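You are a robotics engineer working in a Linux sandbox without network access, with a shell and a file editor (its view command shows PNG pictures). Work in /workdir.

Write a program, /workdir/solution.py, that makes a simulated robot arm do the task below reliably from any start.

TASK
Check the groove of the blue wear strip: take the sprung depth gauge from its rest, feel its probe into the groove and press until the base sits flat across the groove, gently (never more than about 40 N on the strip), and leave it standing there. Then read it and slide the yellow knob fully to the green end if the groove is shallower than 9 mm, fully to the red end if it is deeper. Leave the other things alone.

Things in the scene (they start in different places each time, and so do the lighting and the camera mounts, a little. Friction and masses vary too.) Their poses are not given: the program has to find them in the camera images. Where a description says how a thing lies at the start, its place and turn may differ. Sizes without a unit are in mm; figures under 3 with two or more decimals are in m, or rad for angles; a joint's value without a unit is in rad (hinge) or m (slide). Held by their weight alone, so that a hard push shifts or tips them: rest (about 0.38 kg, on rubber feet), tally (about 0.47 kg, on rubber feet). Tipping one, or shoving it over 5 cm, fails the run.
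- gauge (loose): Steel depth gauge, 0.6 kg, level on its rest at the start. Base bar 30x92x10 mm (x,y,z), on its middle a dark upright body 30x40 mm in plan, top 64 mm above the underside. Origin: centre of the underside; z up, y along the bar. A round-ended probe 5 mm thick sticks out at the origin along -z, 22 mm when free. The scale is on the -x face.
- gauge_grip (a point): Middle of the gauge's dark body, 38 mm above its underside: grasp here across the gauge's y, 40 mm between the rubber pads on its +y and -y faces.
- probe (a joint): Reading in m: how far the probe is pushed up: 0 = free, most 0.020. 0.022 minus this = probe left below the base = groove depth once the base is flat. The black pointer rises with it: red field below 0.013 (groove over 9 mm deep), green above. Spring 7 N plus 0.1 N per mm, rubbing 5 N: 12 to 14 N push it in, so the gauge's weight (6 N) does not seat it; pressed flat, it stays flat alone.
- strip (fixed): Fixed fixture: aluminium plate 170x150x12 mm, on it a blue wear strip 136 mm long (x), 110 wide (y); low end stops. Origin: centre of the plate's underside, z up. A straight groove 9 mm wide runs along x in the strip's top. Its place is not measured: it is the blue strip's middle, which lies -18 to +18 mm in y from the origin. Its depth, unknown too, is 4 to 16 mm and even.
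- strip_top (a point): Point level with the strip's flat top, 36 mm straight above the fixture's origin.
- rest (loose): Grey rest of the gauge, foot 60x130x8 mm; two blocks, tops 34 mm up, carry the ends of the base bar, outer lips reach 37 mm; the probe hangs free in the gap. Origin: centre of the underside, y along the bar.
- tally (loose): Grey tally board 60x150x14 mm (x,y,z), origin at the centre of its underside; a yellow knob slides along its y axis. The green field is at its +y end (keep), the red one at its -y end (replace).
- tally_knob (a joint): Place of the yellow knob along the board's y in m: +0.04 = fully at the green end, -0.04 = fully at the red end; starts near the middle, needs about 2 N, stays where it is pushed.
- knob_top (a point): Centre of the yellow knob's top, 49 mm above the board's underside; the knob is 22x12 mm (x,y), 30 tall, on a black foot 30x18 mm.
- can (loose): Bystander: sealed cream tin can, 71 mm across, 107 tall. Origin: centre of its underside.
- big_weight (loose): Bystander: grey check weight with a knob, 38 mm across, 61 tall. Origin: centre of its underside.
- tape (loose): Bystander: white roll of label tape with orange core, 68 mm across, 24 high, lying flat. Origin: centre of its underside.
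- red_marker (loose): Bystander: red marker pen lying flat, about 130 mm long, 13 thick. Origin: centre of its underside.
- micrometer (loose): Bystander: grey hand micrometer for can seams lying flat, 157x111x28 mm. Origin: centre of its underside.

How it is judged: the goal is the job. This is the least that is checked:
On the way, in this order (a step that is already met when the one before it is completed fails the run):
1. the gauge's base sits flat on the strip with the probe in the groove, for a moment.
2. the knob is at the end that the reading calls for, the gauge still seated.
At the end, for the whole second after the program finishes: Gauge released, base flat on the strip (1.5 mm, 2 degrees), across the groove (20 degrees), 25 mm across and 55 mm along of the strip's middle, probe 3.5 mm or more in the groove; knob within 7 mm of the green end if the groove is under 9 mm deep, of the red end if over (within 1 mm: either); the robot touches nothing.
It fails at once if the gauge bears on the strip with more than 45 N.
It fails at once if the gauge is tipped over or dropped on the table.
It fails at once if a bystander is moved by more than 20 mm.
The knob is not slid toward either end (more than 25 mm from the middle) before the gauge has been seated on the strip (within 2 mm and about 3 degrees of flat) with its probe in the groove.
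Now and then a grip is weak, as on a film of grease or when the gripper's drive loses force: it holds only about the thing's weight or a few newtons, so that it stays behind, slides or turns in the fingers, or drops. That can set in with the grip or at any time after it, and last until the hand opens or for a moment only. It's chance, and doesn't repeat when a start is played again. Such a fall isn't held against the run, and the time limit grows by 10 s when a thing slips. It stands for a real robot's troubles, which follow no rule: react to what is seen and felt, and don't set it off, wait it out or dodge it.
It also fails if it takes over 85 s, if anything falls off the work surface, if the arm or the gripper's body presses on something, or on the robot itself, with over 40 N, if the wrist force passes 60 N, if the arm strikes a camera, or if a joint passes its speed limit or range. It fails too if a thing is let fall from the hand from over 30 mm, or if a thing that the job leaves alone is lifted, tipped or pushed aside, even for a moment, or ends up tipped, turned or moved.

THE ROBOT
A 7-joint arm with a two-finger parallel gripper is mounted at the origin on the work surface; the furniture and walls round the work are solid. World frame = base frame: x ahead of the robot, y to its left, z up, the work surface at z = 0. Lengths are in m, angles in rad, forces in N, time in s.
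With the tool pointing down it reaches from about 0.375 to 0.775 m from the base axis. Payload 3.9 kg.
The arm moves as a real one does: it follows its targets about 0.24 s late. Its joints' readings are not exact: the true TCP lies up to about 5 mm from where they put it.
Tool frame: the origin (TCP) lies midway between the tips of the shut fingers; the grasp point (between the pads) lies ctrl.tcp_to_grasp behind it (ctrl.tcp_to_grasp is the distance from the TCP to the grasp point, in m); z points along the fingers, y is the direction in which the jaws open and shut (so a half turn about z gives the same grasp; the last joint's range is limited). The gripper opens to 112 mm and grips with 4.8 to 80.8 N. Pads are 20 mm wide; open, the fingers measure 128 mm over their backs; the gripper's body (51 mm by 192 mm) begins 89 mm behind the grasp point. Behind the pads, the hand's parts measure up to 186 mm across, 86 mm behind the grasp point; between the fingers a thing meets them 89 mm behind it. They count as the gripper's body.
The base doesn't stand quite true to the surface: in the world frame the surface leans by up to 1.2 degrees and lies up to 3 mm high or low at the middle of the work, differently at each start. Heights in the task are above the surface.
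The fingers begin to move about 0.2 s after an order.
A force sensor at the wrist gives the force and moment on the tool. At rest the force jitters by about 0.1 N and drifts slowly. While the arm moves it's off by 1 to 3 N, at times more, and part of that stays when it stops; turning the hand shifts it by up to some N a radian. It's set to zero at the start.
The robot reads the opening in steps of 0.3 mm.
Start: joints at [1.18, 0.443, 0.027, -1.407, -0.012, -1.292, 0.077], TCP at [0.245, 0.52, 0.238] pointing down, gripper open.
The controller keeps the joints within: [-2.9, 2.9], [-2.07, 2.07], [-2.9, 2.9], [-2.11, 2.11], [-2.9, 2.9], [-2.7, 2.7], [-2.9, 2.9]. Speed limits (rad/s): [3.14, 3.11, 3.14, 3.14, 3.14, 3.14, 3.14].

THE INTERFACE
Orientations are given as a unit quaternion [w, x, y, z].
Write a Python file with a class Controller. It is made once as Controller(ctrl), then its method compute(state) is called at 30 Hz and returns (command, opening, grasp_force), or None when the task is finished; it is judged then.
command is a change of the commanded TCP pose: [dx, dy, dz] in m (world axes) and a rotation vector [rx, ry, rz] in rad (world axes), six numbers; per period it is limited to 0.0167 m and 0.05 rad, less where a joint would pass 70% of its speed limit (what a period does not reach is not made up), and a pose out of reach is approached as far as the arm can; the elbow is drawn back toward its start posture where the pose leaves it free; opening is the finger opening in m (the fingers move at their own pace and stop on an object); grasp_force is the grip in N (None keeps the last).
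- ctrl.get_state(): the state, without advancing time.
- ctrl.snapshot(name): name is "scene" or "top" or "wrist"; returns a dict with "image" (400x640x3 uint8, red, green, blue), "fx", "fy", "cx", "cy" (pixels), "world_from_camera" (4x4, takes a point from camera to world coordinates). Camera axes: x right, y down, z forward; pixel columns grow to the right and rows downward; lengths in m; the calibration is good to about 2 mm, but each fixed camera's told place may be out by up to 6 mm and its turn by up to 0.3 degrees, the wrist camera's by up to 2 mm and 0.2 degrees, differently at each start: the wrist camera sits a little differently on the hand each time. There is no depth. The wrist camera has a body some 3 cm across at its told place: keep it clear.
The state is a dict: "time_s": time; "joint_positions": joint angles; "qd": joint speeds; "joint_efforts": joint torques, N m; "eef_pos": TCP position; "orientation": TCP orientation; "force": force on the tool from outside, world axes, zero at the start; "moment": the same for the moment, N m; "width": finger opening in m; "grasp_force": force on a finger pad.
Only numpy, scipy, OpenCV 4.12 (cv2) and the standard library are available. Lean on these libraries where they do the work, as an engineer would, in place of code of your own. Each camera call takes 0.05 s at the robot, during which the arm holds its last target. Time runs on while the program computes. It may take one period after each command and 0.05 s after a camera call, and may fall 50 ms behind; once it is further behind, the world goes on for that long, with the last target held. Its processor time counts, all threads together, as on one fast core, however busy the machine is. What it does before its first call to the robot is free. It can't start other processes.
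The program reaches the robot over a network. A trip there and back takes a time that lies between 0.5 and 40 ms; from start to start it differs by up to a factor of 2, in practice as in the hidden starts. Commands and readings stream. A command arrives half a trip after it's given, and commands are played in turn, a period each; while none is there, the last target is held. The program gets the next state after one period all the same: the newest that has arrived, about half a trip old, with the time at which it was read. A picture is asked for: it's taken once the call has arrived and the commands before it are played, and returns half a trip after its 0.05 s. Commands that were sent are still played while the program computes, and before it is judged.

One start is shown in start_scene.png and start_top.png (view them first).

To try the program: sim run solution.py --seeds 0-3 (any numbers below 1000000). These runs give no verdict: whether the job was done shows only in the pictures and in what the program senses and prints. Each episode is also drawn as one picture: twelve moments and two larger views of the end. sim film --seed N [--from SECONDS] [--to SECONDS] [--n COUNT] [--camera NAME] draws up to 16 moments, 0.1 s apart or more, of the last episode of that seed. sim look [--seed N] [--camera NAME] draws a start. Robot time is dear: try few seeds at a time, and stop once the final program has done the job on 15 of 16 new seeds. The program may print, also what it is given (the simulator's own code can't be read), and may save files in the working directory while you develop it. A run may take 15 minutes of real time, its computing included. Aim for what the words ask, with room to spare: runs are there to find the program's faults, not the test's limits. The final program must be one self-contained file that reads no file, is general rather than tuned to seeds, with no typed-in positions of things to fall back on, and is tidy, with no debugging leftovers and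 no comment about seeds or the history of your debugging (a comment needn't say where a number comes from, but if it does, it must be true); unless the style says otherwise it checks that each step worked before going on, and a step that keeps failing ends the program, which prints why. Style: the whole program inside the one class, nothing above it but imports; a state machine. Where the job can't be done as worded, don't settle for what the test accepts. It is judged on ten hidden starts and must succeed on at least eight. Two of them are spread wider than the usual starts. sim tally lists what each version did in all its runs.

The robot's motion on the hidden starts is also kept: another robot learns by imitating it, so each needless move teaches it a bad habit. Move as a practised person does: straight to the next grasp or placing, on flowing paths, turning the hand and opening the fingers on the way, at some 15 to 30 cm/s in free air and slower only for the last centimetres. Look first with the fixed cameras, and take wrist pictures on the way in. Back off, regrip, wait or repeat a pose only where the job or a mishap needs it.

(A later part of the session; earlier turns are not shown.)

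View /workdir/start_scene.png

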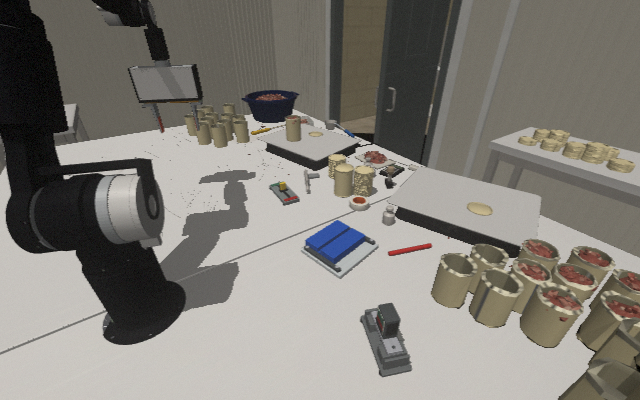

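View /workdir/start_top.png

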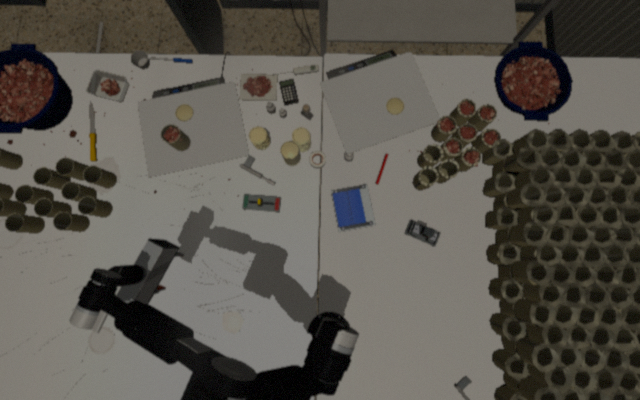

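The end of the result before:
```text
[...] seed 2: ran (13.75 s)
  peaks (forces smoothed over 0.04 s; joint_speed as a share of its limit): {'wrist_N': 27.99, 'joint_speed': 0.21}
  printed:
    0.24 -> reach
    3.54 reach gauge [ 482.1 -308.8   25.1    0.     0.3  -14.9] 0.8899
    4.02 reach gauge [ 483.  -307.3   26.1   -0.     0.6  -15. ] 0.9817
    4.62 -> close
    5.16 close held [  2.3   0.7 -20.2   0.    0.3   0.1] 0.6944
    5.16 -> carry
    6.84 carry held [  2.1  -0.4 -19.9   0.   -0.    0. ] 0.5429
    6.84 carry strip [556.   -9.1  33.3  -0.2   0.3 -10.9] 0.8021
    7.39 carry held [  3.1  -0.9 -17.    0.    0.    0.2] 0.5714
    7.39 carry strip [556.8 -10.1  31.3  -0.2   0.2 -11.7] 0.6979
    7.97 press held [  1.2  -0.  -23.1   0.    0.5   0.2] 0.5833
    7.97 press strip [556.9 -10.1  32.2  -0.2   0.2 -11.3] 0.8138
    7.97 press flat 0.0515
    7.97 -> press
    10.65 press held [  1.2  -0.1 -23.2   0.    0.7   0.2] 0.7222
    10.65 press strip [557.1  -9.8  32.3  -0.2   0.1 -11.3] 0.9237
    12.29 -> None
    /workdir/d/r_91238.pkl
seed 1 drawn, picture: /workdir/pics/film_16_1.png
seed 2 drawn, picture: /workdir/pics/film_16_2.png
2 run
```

```bash
cd /workdir; cat > show.py <<'E'
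import pickle,sys,cv2,numpy as np
np.set_printoptions(precision=2,suppress=True,linewidth=190)
log,shots,notes=pickle.load(open('d/r_%s.pkl'%sys.argv[1],'rb'))
a,b=float(sys.argv[2]),float(sys.argv[3]);k=int(sys.argv[4]) if len(sys.argv)>4 else 1
from scipy.spatial.transform import Rotation as R
for st,sent,ph,op in log[::k]:
    if a<=st['time_s']<=b:
        e=(R.from_quat(st['orientation'],scalar_first=True)*R.from_euler('x',np.pi)).as_euler('xyz',degrees=True)
        print('%.2f'%st['time_s'],ph,'cz %.2f'%(sent[2]*1e3),'z %.2f'%(st['eef_pos'][2]*1e3),(st['eef_pos']-sent[:3])[:2]*1e3,e[:2],'F',st['force'].round(1),st['moment'],'%.1f %.0f'%(st['width']*1e3,st['grasp_force']))
E
python3 show.py 33525 7.4 10.4 1;python3 show.py 91238 8 11.3 2
python3 - <<'E'
import pickle,cv2,numpy as np
T=[]
for f in ('33525','91238'):
    log,shots,notes=pickle.load(open('d/r_%s.pkl'%f,'rb'))
    w=[s[3]['image'][50:300,180:500,::-1] for s in shots if s[0]=='wrist']
    T+=[cv2.resize(x,None,fx=1.5,fy=1.5) for x in (w[1:]+w[:1])[:8]]
cv2.imwrite('pics/a.png',np.vstack([np.hstack(T[i:i+4]) for i in range(0,16,4)]))
E
```

View /workdir/pics/a.png

```text
7.42 carry cz 88.08 z 92.95 [0.28 1.45] [-0.01 -0.11] F [-0.6 -0.  -6. ] [-0.02  0.04  0.01] 39.7 60
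7.46 carry cz 88.09 z 92.04 [0.23 1.21] [-0.01 -0.1 ] F [-0.4 -0.  -5.6] [-0.02  0.05 -0.01] 39.7 60
7.49 carry cz 88.10 z 91.29 [0.19 1.01] [-0.01 -0.09] F [-0.5 -0.  -5.8] [-0.02  0.05  0.  ] 39.7 60
7.53 press cz 87.44 z 90.71 [0.18 0.83] [-0.01 -0.08] F [-0.9 -0.1 -6.1] [-0.02  0.05 -0.  ] 39.7 60
7.64 press cz 86.77 z 89.58 [0.27 0.46] [-0.   -0.09] F [-0.5 -0.  -5.7] [-0.03  0.04  0.01] 39.7 60
7.67 press cz 86.10 z 89.39 [0.29 0.41] [-0.   -0.09] F [-0.3 -0.2 -5.9] [-0.02  0.04  0.  ] 39.7 60
7.71 press cz 85.44 z 89.23 [0.29 0.37] [-0.   -0.09] F [-0.2  0.1 -5.7] [-0.01  0.04  0.  ] 39.7 60
7.74 press cz 84.77 z 89.07 [0.31 0.34] [-0.   -0.09] F [-0.3 -0.1 -5.3] [-0.01  0.04 -0.  ] 39.7 60
7.78 press cz 84.10 z 88.88 [0.34 0.32] [ 0.  -0.1] F [-0.3  0.  -5.4] [-0.02  0.04  0.01] 39.7 60
7.81 press cz 83.44 z 88.68 [0.38 0.3 ] [ 0.01 -0.11] F [-0.4  0.2 -5.4] [-0.01  0.04  0.  ] 39.7 60
7.84 press cz 82.77 z 88.44 [0.43 0.3 ] [ 0.01 -0.12] F [-0.6  0.5 -5.4] [-0.01  0.04  0.01] 39.7 60
7.88 press cz 82.10 z 88.06 [0.47 0.31] [ 0.01 -0.13] F [-0.3  0.2 -5.7] [-0.01  0.04  0.  ] 39.7 60
7.91 press cz 81.44 z 87.55 [0.46 0.31] [ 0.01 -0.13] F [-0.4 -0.1 -5.4] [-0.02  0.03 -0.  ] 39.7 60
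7.94 press cz 80.77 z 86.95 [0.41 0.32] [ 0.01 -0.12] F [-0.1 -0.1 -5.2] [-0.01  0.03 -0.  ] 39.7 60
7.97 press cz 80.10 z 86.30 [0.35 0.32] [ 0.  -0.1] F [-0.1  0.1 -5.4] [-0.01  0.04  0.  ] 39.7 60
8.01 press cz 79.44 z 85.65 [0.29 0.32] [ 0.   -0.09] F [-0.6  0.3 -5.4] [-0.01  0.04 -0.  ] 39.7 60
8.04 press cz 78.77 z 84.98 [0.25 0.31] [-0.   -0.08] F [-0.8  0.1 -5.9] [-0.01  0.04  0.  ] 39.7 60
8.07 press cz 78.10 z 84.33 [0.23 0.31] [-0.   -0.08] F [-0.9  0.5 -5.5] [-0.01  0.03  0.  ] 39.7 60
8.11 press cz 77.44 z 83.67 [0.21 0.31] [-0.   -0.08] F [-0.4  0.2 -5.6] [-0.02  0.04 -0.01] 39.7 60
8.14 press cz 76.77 z 83.02 [0.21 0.3 ] [-0.01 -0.08] F [-0.3  0.3 -5.5] [-0.01  0.04  0.  ] 39.7 60
8.18 press cz 76.10 z 82.37 [0.21 0.29] [-0.01 -0.07] F [-0.4  0.1 -5.6] [-0.01  0.03  0.  ] 39.7 60
8.21 press cz 75.44 z 81.72 [0.21 0.29] [-0.01 -0.07] F [-0.4  0.6 -6.2] [-0.01  0.04 -0.  ] 39.7 60
8.24 press cz 74.77 z 81.07 [0.22 0.28] [-0.01 -0.07] F [-0.7  0.4 -6. ] [-0.01  0.04 -0.  ] 39.7 60
8.28 press cz 74.10 z 80.46 [0.23 0.28] [-0.01 -0.08] F [-1.4  0.3 -1.2] [ 0.03  0.13 -0.01] 39.7 60
8.31 press cz 73.44 z 80.10 [0.38 0.24] [-0.01 -0.09] F [-2.2  0.8  6.6] [ 0.16  0.46 -0.  ] 39.7 60
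8.34 press cz 72.77 z 79.82 [0.46 0.23] [-0.01 -0.09] F [-2.4  0.3  6.7] [ 0.16  0.64 -0.  ] 39.7 60
8.38 press cz 72.10 z 79.42 [0.48 0.23] [-0.  -0.1] F [-2.9  0.4  7.3] [0.14 0.68 0.  ] 39.7 60
8.41 press cz 71.44 z 78.89 [0.48 0.24] [ 0.  -0.1] F [-2.5  0.6  6.9] [0.15 0.69 0.  ] 39.7 60
8.44 press cz 70.77 z 78.29 [0.47 0.24] [ 0.   -0.11] F [-3.   0.7  6.5] [0.15 0.7  0.  ] 39.7 60
8.47 press cz 70.10 z 77.65 [0.45 0.25] [ 0.   -0.11] F [-2.7  0.7  6.4] [0.15 0.7  0.  ] 39.7 60
8.51 press cz 69.44 z 77.00 [0.44 0.25] [ 0.   -0.11] F [-2.8  0.5  6.9] [0.14 0.7  0.  ] 39.7 60
8.54 press cz 68.77 z 76.33 [0.44 0.26] [ 0.   -0.11] F [-3.1  0.9  6.6] [0.16 0.7  0.  ] 39.7 60
8.57 press cz 68.10 z 75.67 [0.43 0.26] [ 0.  -0.1] F [-2.7  0.7  6.7] [0.15 0.71 0.  ] 39.7 60
8.61 press cz 67.44 z 75.00 [0.42 0.27] [ 0.  -0.1] F [-3.   1.1  6.8] [0.16 0.73 0.01] 39.7 60
8.64 press cz 66.77 z 74.34 [0.41 0.27] [ 0.  -0.1] F [-3.3  0.8  7.2] [0.16 0.74 0.  ] 39.7 60
8.68 press cz 66.10 z 73.67 [0.4  0.28] [ 0.  -0.1] F [-3.2  0.6  6.8] [0.17 0.74 0.  ] 39.7 60
8.71 press cz 65.44 z 73.01 [0.39 0.29] [ 0.  -0.1] F [-3.   0.5  7.1] [0.17 0.75 0.01] 39.7 60
8.74 press cz 64.77 z 72.34 [0.38 0.29] [ 0.  -0.1] F [-3.   0.5  7. ] [0.18 0.75 0.  ] 39.7 60
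8.78 press cz 64.10 z 71.68 [0.37 0.3 ] [ 0.   -0.09] F [-2.9  0.8  7.2] [0.18 0.76 0.01] 39.7 60
8.81 press cz 63.97 z 71.02 [0.36 0.3 ] [ 0.   -0.09] F [-2.9  0.7  7.5] [ 0.19  0.77 -0.  ] 39.7 60
8.84 press cz 63.84 z 70.35 [0.35 0.3 ] [ 0.   -0.09] F [-3.1  0.4  7.8] [0.19 0.78 0.  ] 39.7 60
8.88 press cz 63.70 z 69.69 [0.34 0.31] [ 0.01 -0.09] F [-3.4  0.6  7.7] [0.18 0.78 0.  ] 39.7 60
8.91 press cz 63.57 z 69.03 [0.32 0.32] [ 0.   -0.09] F [-3.7  0.6  7.2] [ 0.2   0.79 -0.  ] 39.7 60
8.94 press cz 63.44 z 68.41 [0.32 0.32] [ 0.   -0.09] F [-3.6  0.8  7.3] [ 0.2   0.78 -0.  ] 39.7 60
8.97 press cz 63.30 z 67.84 [0.3  0.32] [ 0.   -0.08] F [-3.6  0.7  7.3] [0.21 0.77 0.01] 39.7 60
9.01 press cz 63.17 z 67.35 [0.29 0.33] [ 0.   -0.08] F [-3.4  0.8  7.2] [0.2  0.77 0.01] 39.7 60
9.04 press cz 63.04 z 66.93 [0.28 0.33] [ 0.   -0.08] F [-3.1  0.7  7.4] [ 0.21  0.78 -0.  ] 39.7 60
9.07 press cz 62.90 z 66.56 [0.28 0.33] [ 0.   -0.08] F [-3.3  0.7  7.6] [0.22 0.79 0.  ] 39.7 60
9.11 press cz 62.77 z 66.25 [0.27 0.34] [ 0.   -0.08] F [-3.2  0.5  7.8] [ 0.21  0.79 -0.  ] 39.7 60
9.14 press cz 62.64 z 65.99 [0.27 0.34] [ 0.   -0.08] F [-3.3  0.8  8.1] [0.21 0.8  0.01] 39.7 60
9.18 press cz 62.50 z 65.75 [0.27 0.34] [ 0.   -0.08] F [-3.1  0.7  8. ] [ 0.22  0.8  -0.  ] 39.7 60
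9.21 press cz 62.37 z 65.54 [0.27 0.34] [ 0.   -0.08] F [-3.3  0.8  8.3] [0.21 0.8  0.  ] 39.7 60
9.24 press cz 62.24 z 65.35 [0.27 0.34] [ 0.   -0.08] F [-3.2  0.9  8.1] [0.2  0.8  0.01] 39.7 60
9.28 press cz 62.10 z 65.17 [0.26 0.35] [ 0.   -0.08] F [-3.4  1.   7.9] [0.22 0.82 0.01] 39.7 60
9.31 press cz 61.97 z 65.00 [0.26 0.34] [ 0.   -0.08] F [-3.3  1.1  7.9] [0.21 0.82 0.01] 39.7 60
9.34 press cz 61.84 z 64.85 [0.26 0.34] [ 0.   -0.08] F [-3.8  1.1  9.3] [0.23 0.86 0.  ] 39.7 60
9.38 press cz 61.70 z 64.78 [0.26 0.36] [ 0.   -0.07] F [-4.3  1.4 12.9] [ 0.2   0.99 -0.01] 39.7 60
9.41 press cz 61.70 z 64.75 [0.27 0.37] [-0.   -0.07] F [-4.8  2.  15.1] [ 0.17  1.14 -0.04] 39.7 60
9.44 press cz 61.70 z 64.71 [0.28 0.37] [-0.   -0.06] F [-5.5  2.1 17.6] [ 0.14  1.27 -0.05] 39.7 60
9.47 press cz 61.70 z 64.68 [0.29 0.38] [-0.01 -0.06] F [-6.   2.4 20.1] [ 0.13  1.41 -0.07] 39.7 60
9.51 press cz 61.70 z 64.65 [0.3  0.39] [-0.01 -0.05] F [-6.6  2.6 22.6] [ 0.12  1.55 -0.08] 39.7 60
9.54 press cz 61.70 z 64.62 [0.31 0.39] [-0.02 -0.05] F [-7.1  3.  25. ] [ 0.1   1.67 -0.08] 39.7 60
9.57 press cz 61.70 z 64.59 [0.33 0.4 ] [-0.02 -0.04] F [-7.7  3.2 27.6] [ 0.09  1.82 -0.09] 39.7 60
9.61 press cz 61.70 z 64.57 [0.38 0.39] [-0.03 -0.04] F [-7.7  3.  28.6] [-0.03  1.71 -0.1 ] 39.7 60
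9.64 press cz 61.70 z 64.56 [0.5  0.34] [-0.03 -0.05] F [-6.2  3.  28.2] [ 0.05  1.39 -0.1 ] 39.7 60
9.68 press cz 61.70 z 64.54 [0.63 0.3 ] [-0.04 -0.06] F [-6.6  3.  29.8] [-0.01  1.57 -0.09] 39.7 60
9.71 press cz 61.70 z 64.53 [0.69 0.29] [-0.04 -0.06] F [-7.   3.3 31.4] [ 0.01  1.62 -0.09] 39.7 60
9.74 press cz 61.70 z 64.51 [0.73 0.27] [-0.04 -0.06] F [-7.5  3.3 33.3] [ 0.    1.72 -0.1 ] 39.7 60
9.78 press cz 61.70 z 64.49 [0.77 0.27] [-0.05 -0.06] F [-8.3  3.4 35.1] [-0.    1.86 -0.1 ] 39.7 60
9.81 press cz 61.70 z 64.48 [0.8  0.26] [-0.05 -0.06] F [-8.8  3.4 37. ] [ 0.    2.01 -0.09] 39.7 60
9.84 press cz 61.70 z 64.46 [0.84 0.26] [-0.05 -0.05] F [-9.5  3.6 39. ] [ 0.01  2.16 -0.1 ] 39.7 60
9.88 press cz 61.70 z 64.45 [0.86 0.25] [-0.06 -0.05] F [-10.2   3.8  41. ] [ 0.02  2.32 -0.08] 39.7 60
9.91 press cz 61.70 z 64.44 [0.9  0.25] [-0.06 -0.05] F [-11.1   3.7  42.7] [ 0.    2.44 -0.07] 39.7 60
9.94 press cz 61.70 z 64.43 [1.05 0.19] [-0.07 -0.06] F [-8.8  3.7 40.9] [ 0.03  1.91 -0.07] 39.7 60
9.97 press cz 61.70 z 64.42 [1.13 0.16] [-0.07 -0.07] F [-8.2  3.6 41.4] [ 0.02  1.78 -0.06] 39.7 60
10.01 press cz 61.70 z 64.41 [1.18 0.15] [-0.08 -0.07] F [-8.4  3.6 42.9] [ 0.03  1.82 -0.06] 39.7 60
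10.04 press cz 61.70 z 64.39 [1.22 0.13] [-0.08 -0.06] F [-8.8  3.6 45. ] [ 0.05  1.93 -0.05] 39.7 60
10.07 press cz 61.70 z 64.38 [1.25 0.12] [-0.09 -0.06] F [-9.5  3.7 47.1] [ 0.07  2.08 -0.04] 39.7 60
10.18 press cz 61.70 z 64.35 [1.34 0.1 ] [-0.09 -0.05] F [-11.9   4.2  54.1] [ 0.16  2.62 -0.03] 39.7 60
10.22 press cz 61.70 z 64.34 [1.36 0.1 ] [-0.1  -0.05] F [-12.4   4.1  55.8] [ 0.18  2.77 -0.02] 39.7 60
10.25 press cz 61.70 z 64.33 [1.38 0.1 ] [-0.1  -0.05] F [-13.1   4.1  57.4] [ 0.21  2.9  -0.02] 39.7 60
10.28 press cz 61.70 z 64.33 [1.4  0.09] [-0.1  -0.05] F [-13.5   4.2  58.8] [ 0.23  3.02 -0.02] 39.7 60
8.08 press cz 78.15 z 81.07 [0.19 1.77] [ 0.01 -0.07] F [-0.2  0.2 -5.5] [ 0.01  0.04 -0.  ] 39.7 60
8.15 press cz 76.82 z 80.74 [0.25 2.09] [ 0.03 -0.08] F [ 0.  -0.2 -5.6] [ 0.01  0.04 -0.  ] 39.7 60
8.22 press cz 75.49 z 80.40 [0.35 2.17] [ 0.01 -0.1 ] F [-0.2 -0.3 -5.7] [-0.01  0.04 -0.  ] 39.7 60
8.28 press cz 74.15 z 79.77 [0.41 2.27] [ 0.   -0.11] F [-0.3 -0.2 -5.7] [-0.    0.03 -0.  ] 39.7 60
8.35 press cz 72.82 z 78.81 [0.39 2.45] [ 0.01 -0.11] F [-0.1  0.2 -5.7] [0.04 0.04 0.  ] 39.7 60
8.42 press cz 71.49 z 77.65 [0.33 2.13] [ 0.01 -0.1 ] F [ 0.3 -0.3 -5.8] [0.02 0.04 0.01] 39.7 60
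8.48 press cz 70.15 z 76.40 [0.27 1.6 ] [-0.   -0.09] F [ 0.5 -0.5 -5.8] [0.01 0.05 0.01] 39.7 60
8.55 press cz 68.82 z 75.11 [0.23 1.12] [-0.   -0.08] F [ 0.2 -0.  -6.1] [-0.    0.04 -0.  ] 39.7 60
8.62 press cz 67.49 z 73.80 [0.21 0.78] [-0.01 -0.08] F [-0.3 -0.5 -6.3] [0.   0.04 0.  ] 39.7 60
8.68 press cz 66.15 z 72.49 [0.2  0.56] [-0.01 -0.08] F [ 0.1 -0.  -5.8] [ 0.    0.03 -0.  ] 39.7 60
8.75 press cz 64.82 z 71.17 [0.2  0.43] [-0.   -0.08] F [ 0.3 -0.2 -6.3] [0.01 0.04 0.  ] 39.7 60
8.82 press cz 63.49 z 69.86 [0.21 0.35] [-0.   -0.08] F [-0.1 -0.4 -3.9] [0.05 0.08 0.  ] 39.7 60
8.88 press cz 62.15 z 69.20 [0.39 0.29] [-0.01 -0.09] F [-2.3  0.9  6.6] [0.31 0.6  0.01] 39.7 60
8.95 press cz 60.82 z 68.40 [0.44 0.29] [-0.  -0.1] F [-2.9  1.   6.4] [0.31 0.68 0.01] 39.7 60
9.02 press cz 59.49 z 67.22 [0.45 0.31] [ 0.   -0.11] F [-3.1  0.8  6.8] [0.31 0.68 0.01] 39.7 60
9.08 press cz 58.15 z 65.91 [0.45 0.33] [ 0.01 -0.11] F [-2.7  1.   6.6] [0.32 0.68 0.  ] 39.7 60
9.15 press cz 56.82 z 64.59 [0.46 0.35] [ 0.01 -0.11] F [-2.5  0.4  6.7] [0.34 0.69 0.01] 39.7 60
9.22 press cz 55.49 z 63.26 [0.46 0.38] [ 0.01 -0.11] F [-2.6  1.   6.4] [0.35 0.69 0.01] 39.7 60
9.28 press cz 54.69 z 61.94 [0.48 0.4 ] [ 0.01 -0.11] F [-2.6  0.8  7.1] [0.36 0.69 0.01] 39.7 60
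9.35 press cz 54.42 z 60.62 [0.48 0.42] [ 0.01 -0.11] F [-2.5  1.4  7.7] [0.37 0.7  0.01] 39.7 60
9.42 press cz 54.15 z 59.34 [0.48 0.44] [ 0.01 -0.11] F [-3.1  1.3  7.4] [0.38 0.68 0.01] 39.7 60
9.48 press cz 53.89 z 58.29 [0.49 0.46] [ 0.01 -0.11] F [-3.   1.3  7.3] [0.39 0.68 0.02] 39.7 60
9.55 press cz 53.62 z 57.50 [0.49 0.47] [ 0.01 -0.11] F [-2.8  1.2  7.4] [0.4  0.68 0.01] 39.7 60
9.62 press cz 53.35 z 56.93 [0.5  0.48] [ 0.01 -0.11] F [-3.   1.2  7.6] [0.39 0.68 0.01] 39.7 60
9.68 press cz 53.09 z 56.49 [0.5  0.48] [ 0.01 -0.11] F [-2.7  1.2  7.8] [0.4  0.69 0.01] 39.7 60
9.75 press cz 52.82 z 56.12 [0.5  0.49] [ 0.01 -0.11] F [-2.8  1.2  7.9] [0.4  0.7  0.01] 39.7 60
9.82 press cz 52.55 z 55.88 [0.6  0.44] [ 0.01 -0.13] F [-2.9  1.1 10.7] [ 0.25  0.68 -0.01] 39.7 60
9.88 press cz 52.29 z 55.86 [0.78 0.33] [ 0.   -0.15] F [-3.3  1.6 11.9] [ 0.28  0.81 -0.01] 39.7 60
9.95 press cz 52.02 z 55.85 [0.86 0.28] [ 0.   -0.16] F [-3.9  1.6 12.9] [ 0.28  0.94 -0.01] 39.7 60
10.02 press cz 52.02 z 55.85 [0.98 0.24] [ 0.   -0.17] F [-3.8  1.1 13.4] [ 0.15  0.89 -0.01] 39.7 60
10.08 press cz 52.02 z 55.82 [1.18 0.13] [ 0.   -0.21] F [-3.9  1.5 17.4] [ 0.28  0.99 -0.  ] 39.7 60
10.15 press cz 52.02 z 55.82 [1.25 0.09] [-0.   -0.22] F [-4.3  1.6 18.9] [0.32 1.09 0.  ] 39.7 60
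10.22 press cz 52.02 z 55.81 [1.28 0.07] [-0.   -0.22] F [-4.6  1.7 19.9] [ 0.34  1.17 -0.01] 39.7 60
10.28 press cz 52.02 z 55.81 [1.3  0.07] [-0.01 -0.22] F [-5.   1.8 21.1] [0.36 1.27 0.  ] 39.7 60
10.35 press cz 52.02 z 55.80 [1.32 0.06] [-0.01 -0.22] F [-5.6  1.8 22.1] [0.38 1.36 0.01] 39.7 60
10.42 press cz 52.02 z 55.80 [1.33 0.05] [-0.01 -0.22] F [-6.1  1.9 23.3] [0.4  1.47 0.02] 39.7 60
10.48 press cz 52.02 z 55.79 [1.35 0.05] [-0.01 -0.22] F [-6.4  1.9 24.3] [0.43 1.56 0.01] 39.7 60
10.55 press cz 52.02 z 55.79 [ 1.55 -0.04] [-0.01 -0.24] F [-4.6  1.6 23.1] [0.35 1.22 0.  ] 39.7 60
10.62 press cz 52.02 z 55.79 [ 1.63 -0.08] [-0.01 -0.25] F [-4.7  1.5 23.7] [0.35 1.2  0.  ] 39.7 60
10.76 press cz 52.02 z 55.78 [ 1.68 -0.11] [-0.02 -0.25] F [-5.2  1.8 25.5] [0.4  1.31 0.01] 39.7 60
10.82 press cz 52.02 z 55.78 [ 1.69 -0.11] [-0.02 -0.25] F [-5.5  1.7 26.3] [0.41 1.38 0.01] 39.7 60
10.89 press cz 52.02 z 55.78 [ 1.7  -0.12] [-0.02 -0.25] F [-5.7  1.7 27.1] [0.43 1.44 0.02] 39.7 60
10.96 press cz 52.02 z 55.77 [ 1.73 -0.1 ] [-0.02 -0.25] F [-5.9  1.8 26. ] [0.45 1.37 0.04] 40.0 24
11.03 press cz 52.02 z 54.42 [1.91 0.06] [ 0.02 -0.33] F [-0.5 -0.2 -0.5] [0.01 0.04 0.  ] 44.8 0
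11.09 press cz 52.02 z 53.47 [1.09 0.12] [ 0.01 -0.21] F [-0.3 -0.1  0.2] [-0.01  0.02  0.  ] 52.4 0
11.16 press cz 52.02 z 53.01 [0.74 0.14] [ 0.   -0.16] F [-0.2  0.1  0.1] [-0.    0.02 -0.  ] 59.3 0
11.22 press cz 52.02 z 52.82 [0.62 0.17] [ 0.   -0.14] F [ 0.  -0.2  0.2] [-0.    0.02  0.01] 61.4 0
11.29 press cz 52.02 z 52.75 [0.55 0.23] [ 0.01 -0.12] F [-0.2 -0.   0.3] [-0.    0.01  0.  ] 61.7 0
```

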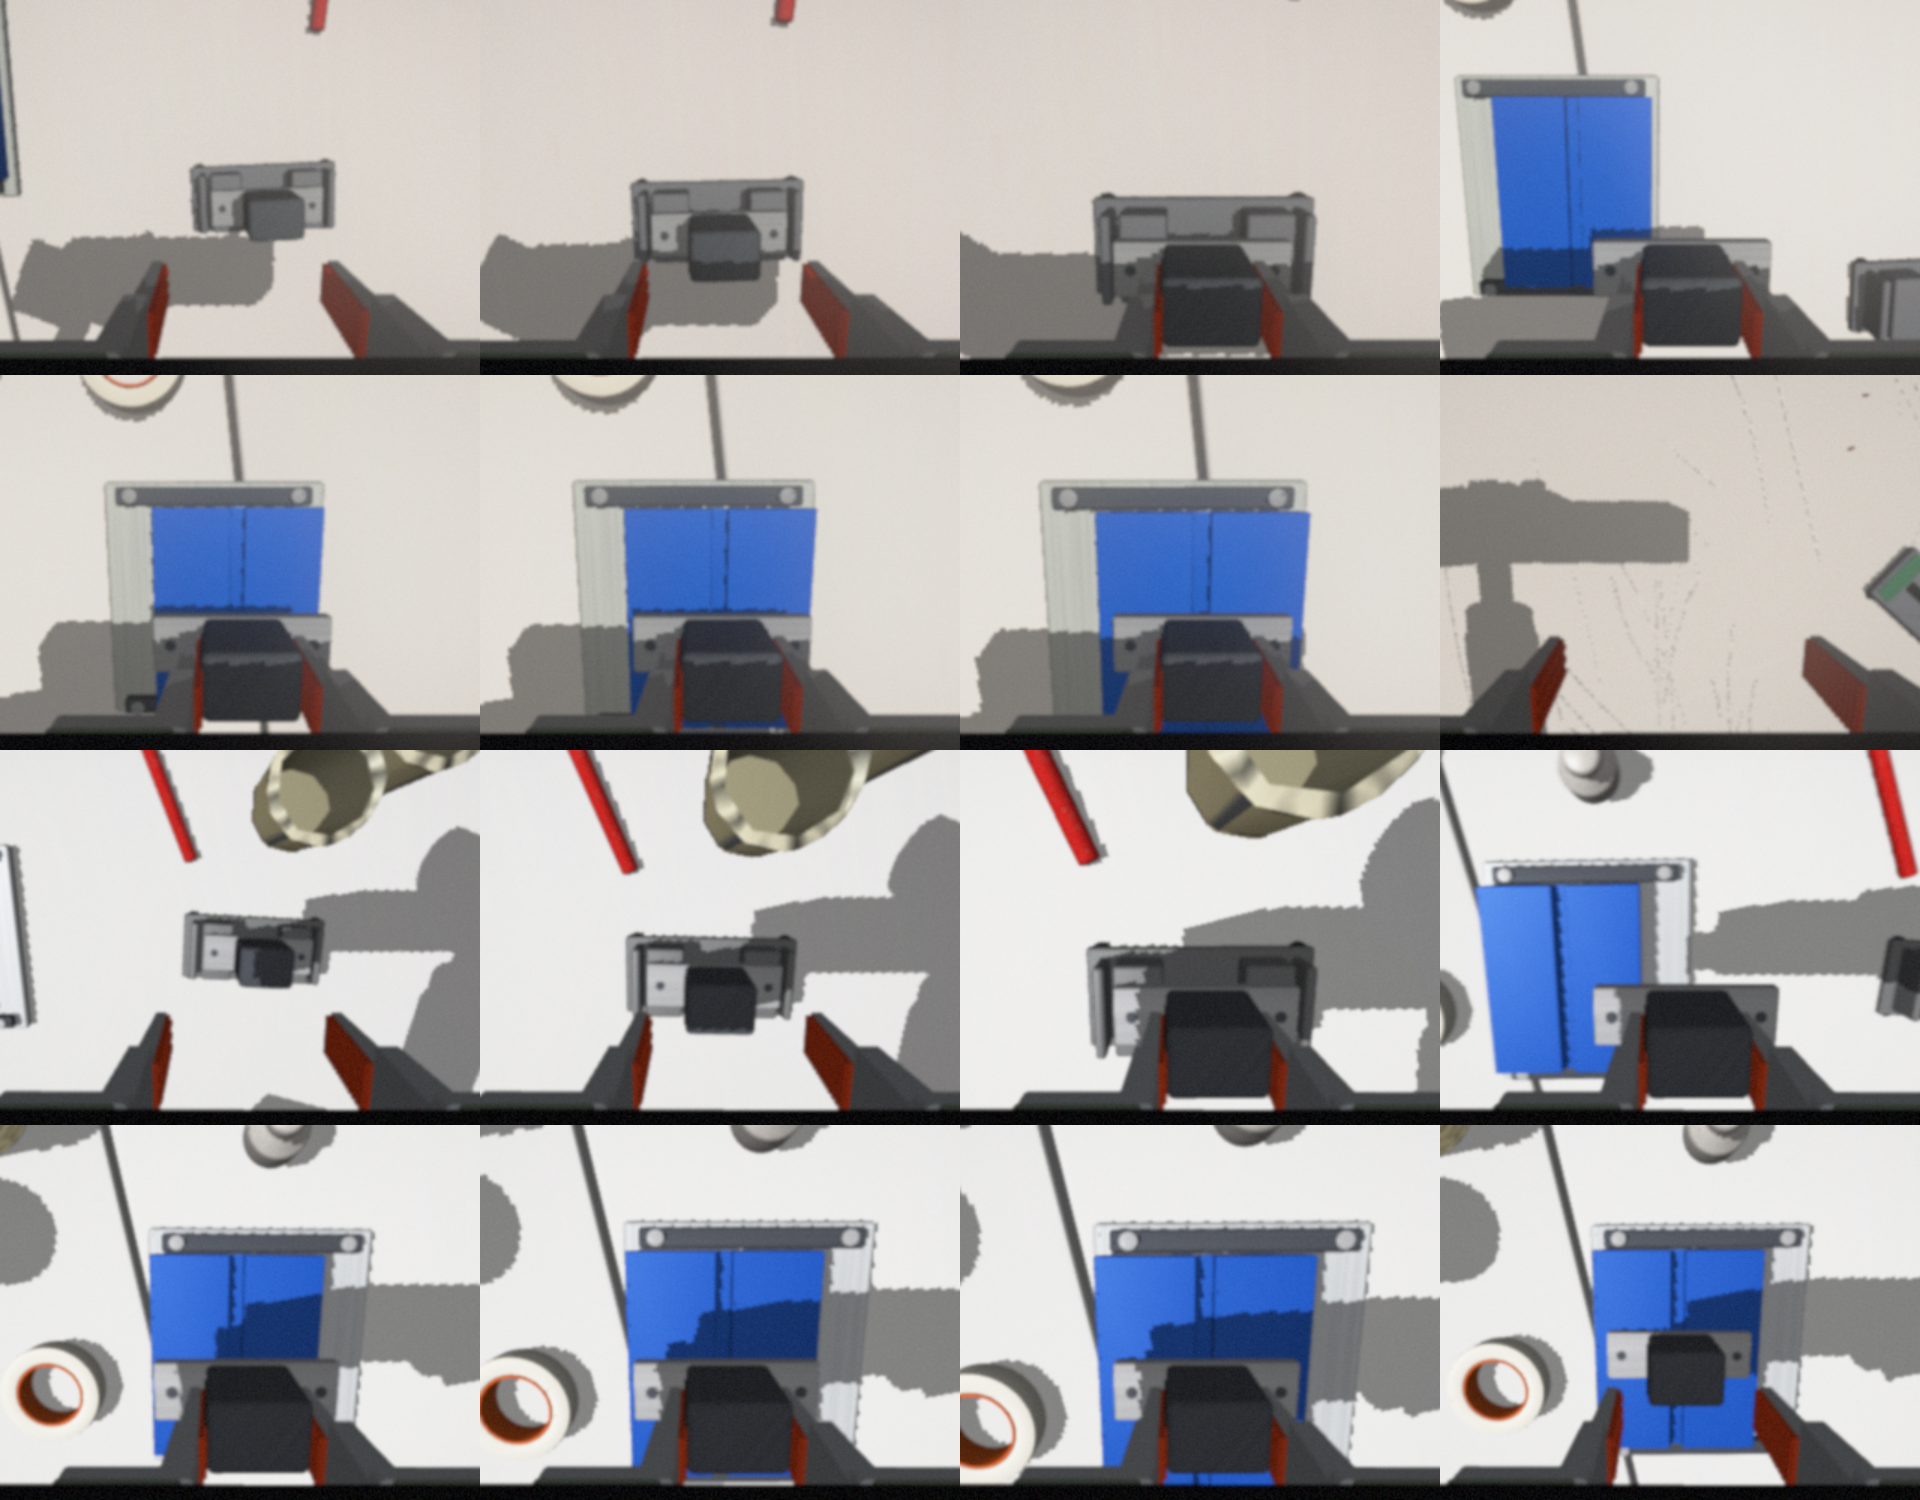

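```bash
cd /workdir; cat > lib.py <<'E'
import pickle,cv2,numpy as np,glob,time
from scipy.spatial.transform import Rotation
np.set_printoptions(precision=2,suppress=True,linewidth=170)
ns={};exec(open('head.part').read()+open('vis.part').read(),ns)
v=object.__new__(ns['Controller']);v._build_models();cv2.setNumThreads(1)
def P(f): return None if f is None else np.r_[f[:3,3]*1e3,np.degrees(Rotation.from_matrix(f[:3,:3]).as_euler('xyz'))].round(1)
def load(f): return pickle.load(open('d/r_%s.pkl'%f,'rb'))
def crop(s,e,f,k=5,w=640,h=480,up=.03):
    im=cv2.resize((255*(s['image'][:,:,::-1]/255)**.7).astype(np.uint8),None,fx=k,fy=k,interpolation=cv2.INTER_CUBIC)
    for u in v._project(s,v._at(f,e[:,:3])): cv2.circle(im,tuple(((u+.5)*k-.5).round().astype(int)),1,(0,255,255),-1)
    return cv2.getRectSubPix(im,(w,h),tuple(v._project(s,v._at(f,(0,0,up)))*k))
def grid(T,n,fn='pics/a.png'):
    T=T+[T[0]*0]*(-len(T)%n);cv2.imwrite(fn,np.vstack([np.hstack(T[i:i+n]) for i in range(0,len(T),n)]))
E
python3 - <<'E'
from lib import *
T=[]
for f in ('33525','91238'):
    log,shots,notes=load(f)
    cfh=np.linalg.inv(shots[2][3]['world_from_camera'])
    for n,ph,t,i,a in notes:
        if n=='gauge': T.append(crop(shots[i][3],v.rest_edges,a[0],7,700,520))
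    v.state=log[0][0];cfh=cfh@v._hand_frame()
    H=[x for x in notes if x[0]=='held']
    for n,ph,t,i,a in (H[0],H[-1]): s=shots[i][3];T.append(crop(s,v.gauge_edges,s['world_from_camera']@cfh@a[0],5,700,520))
grid(T,2)
E
```

View /workdir/pics/a.png

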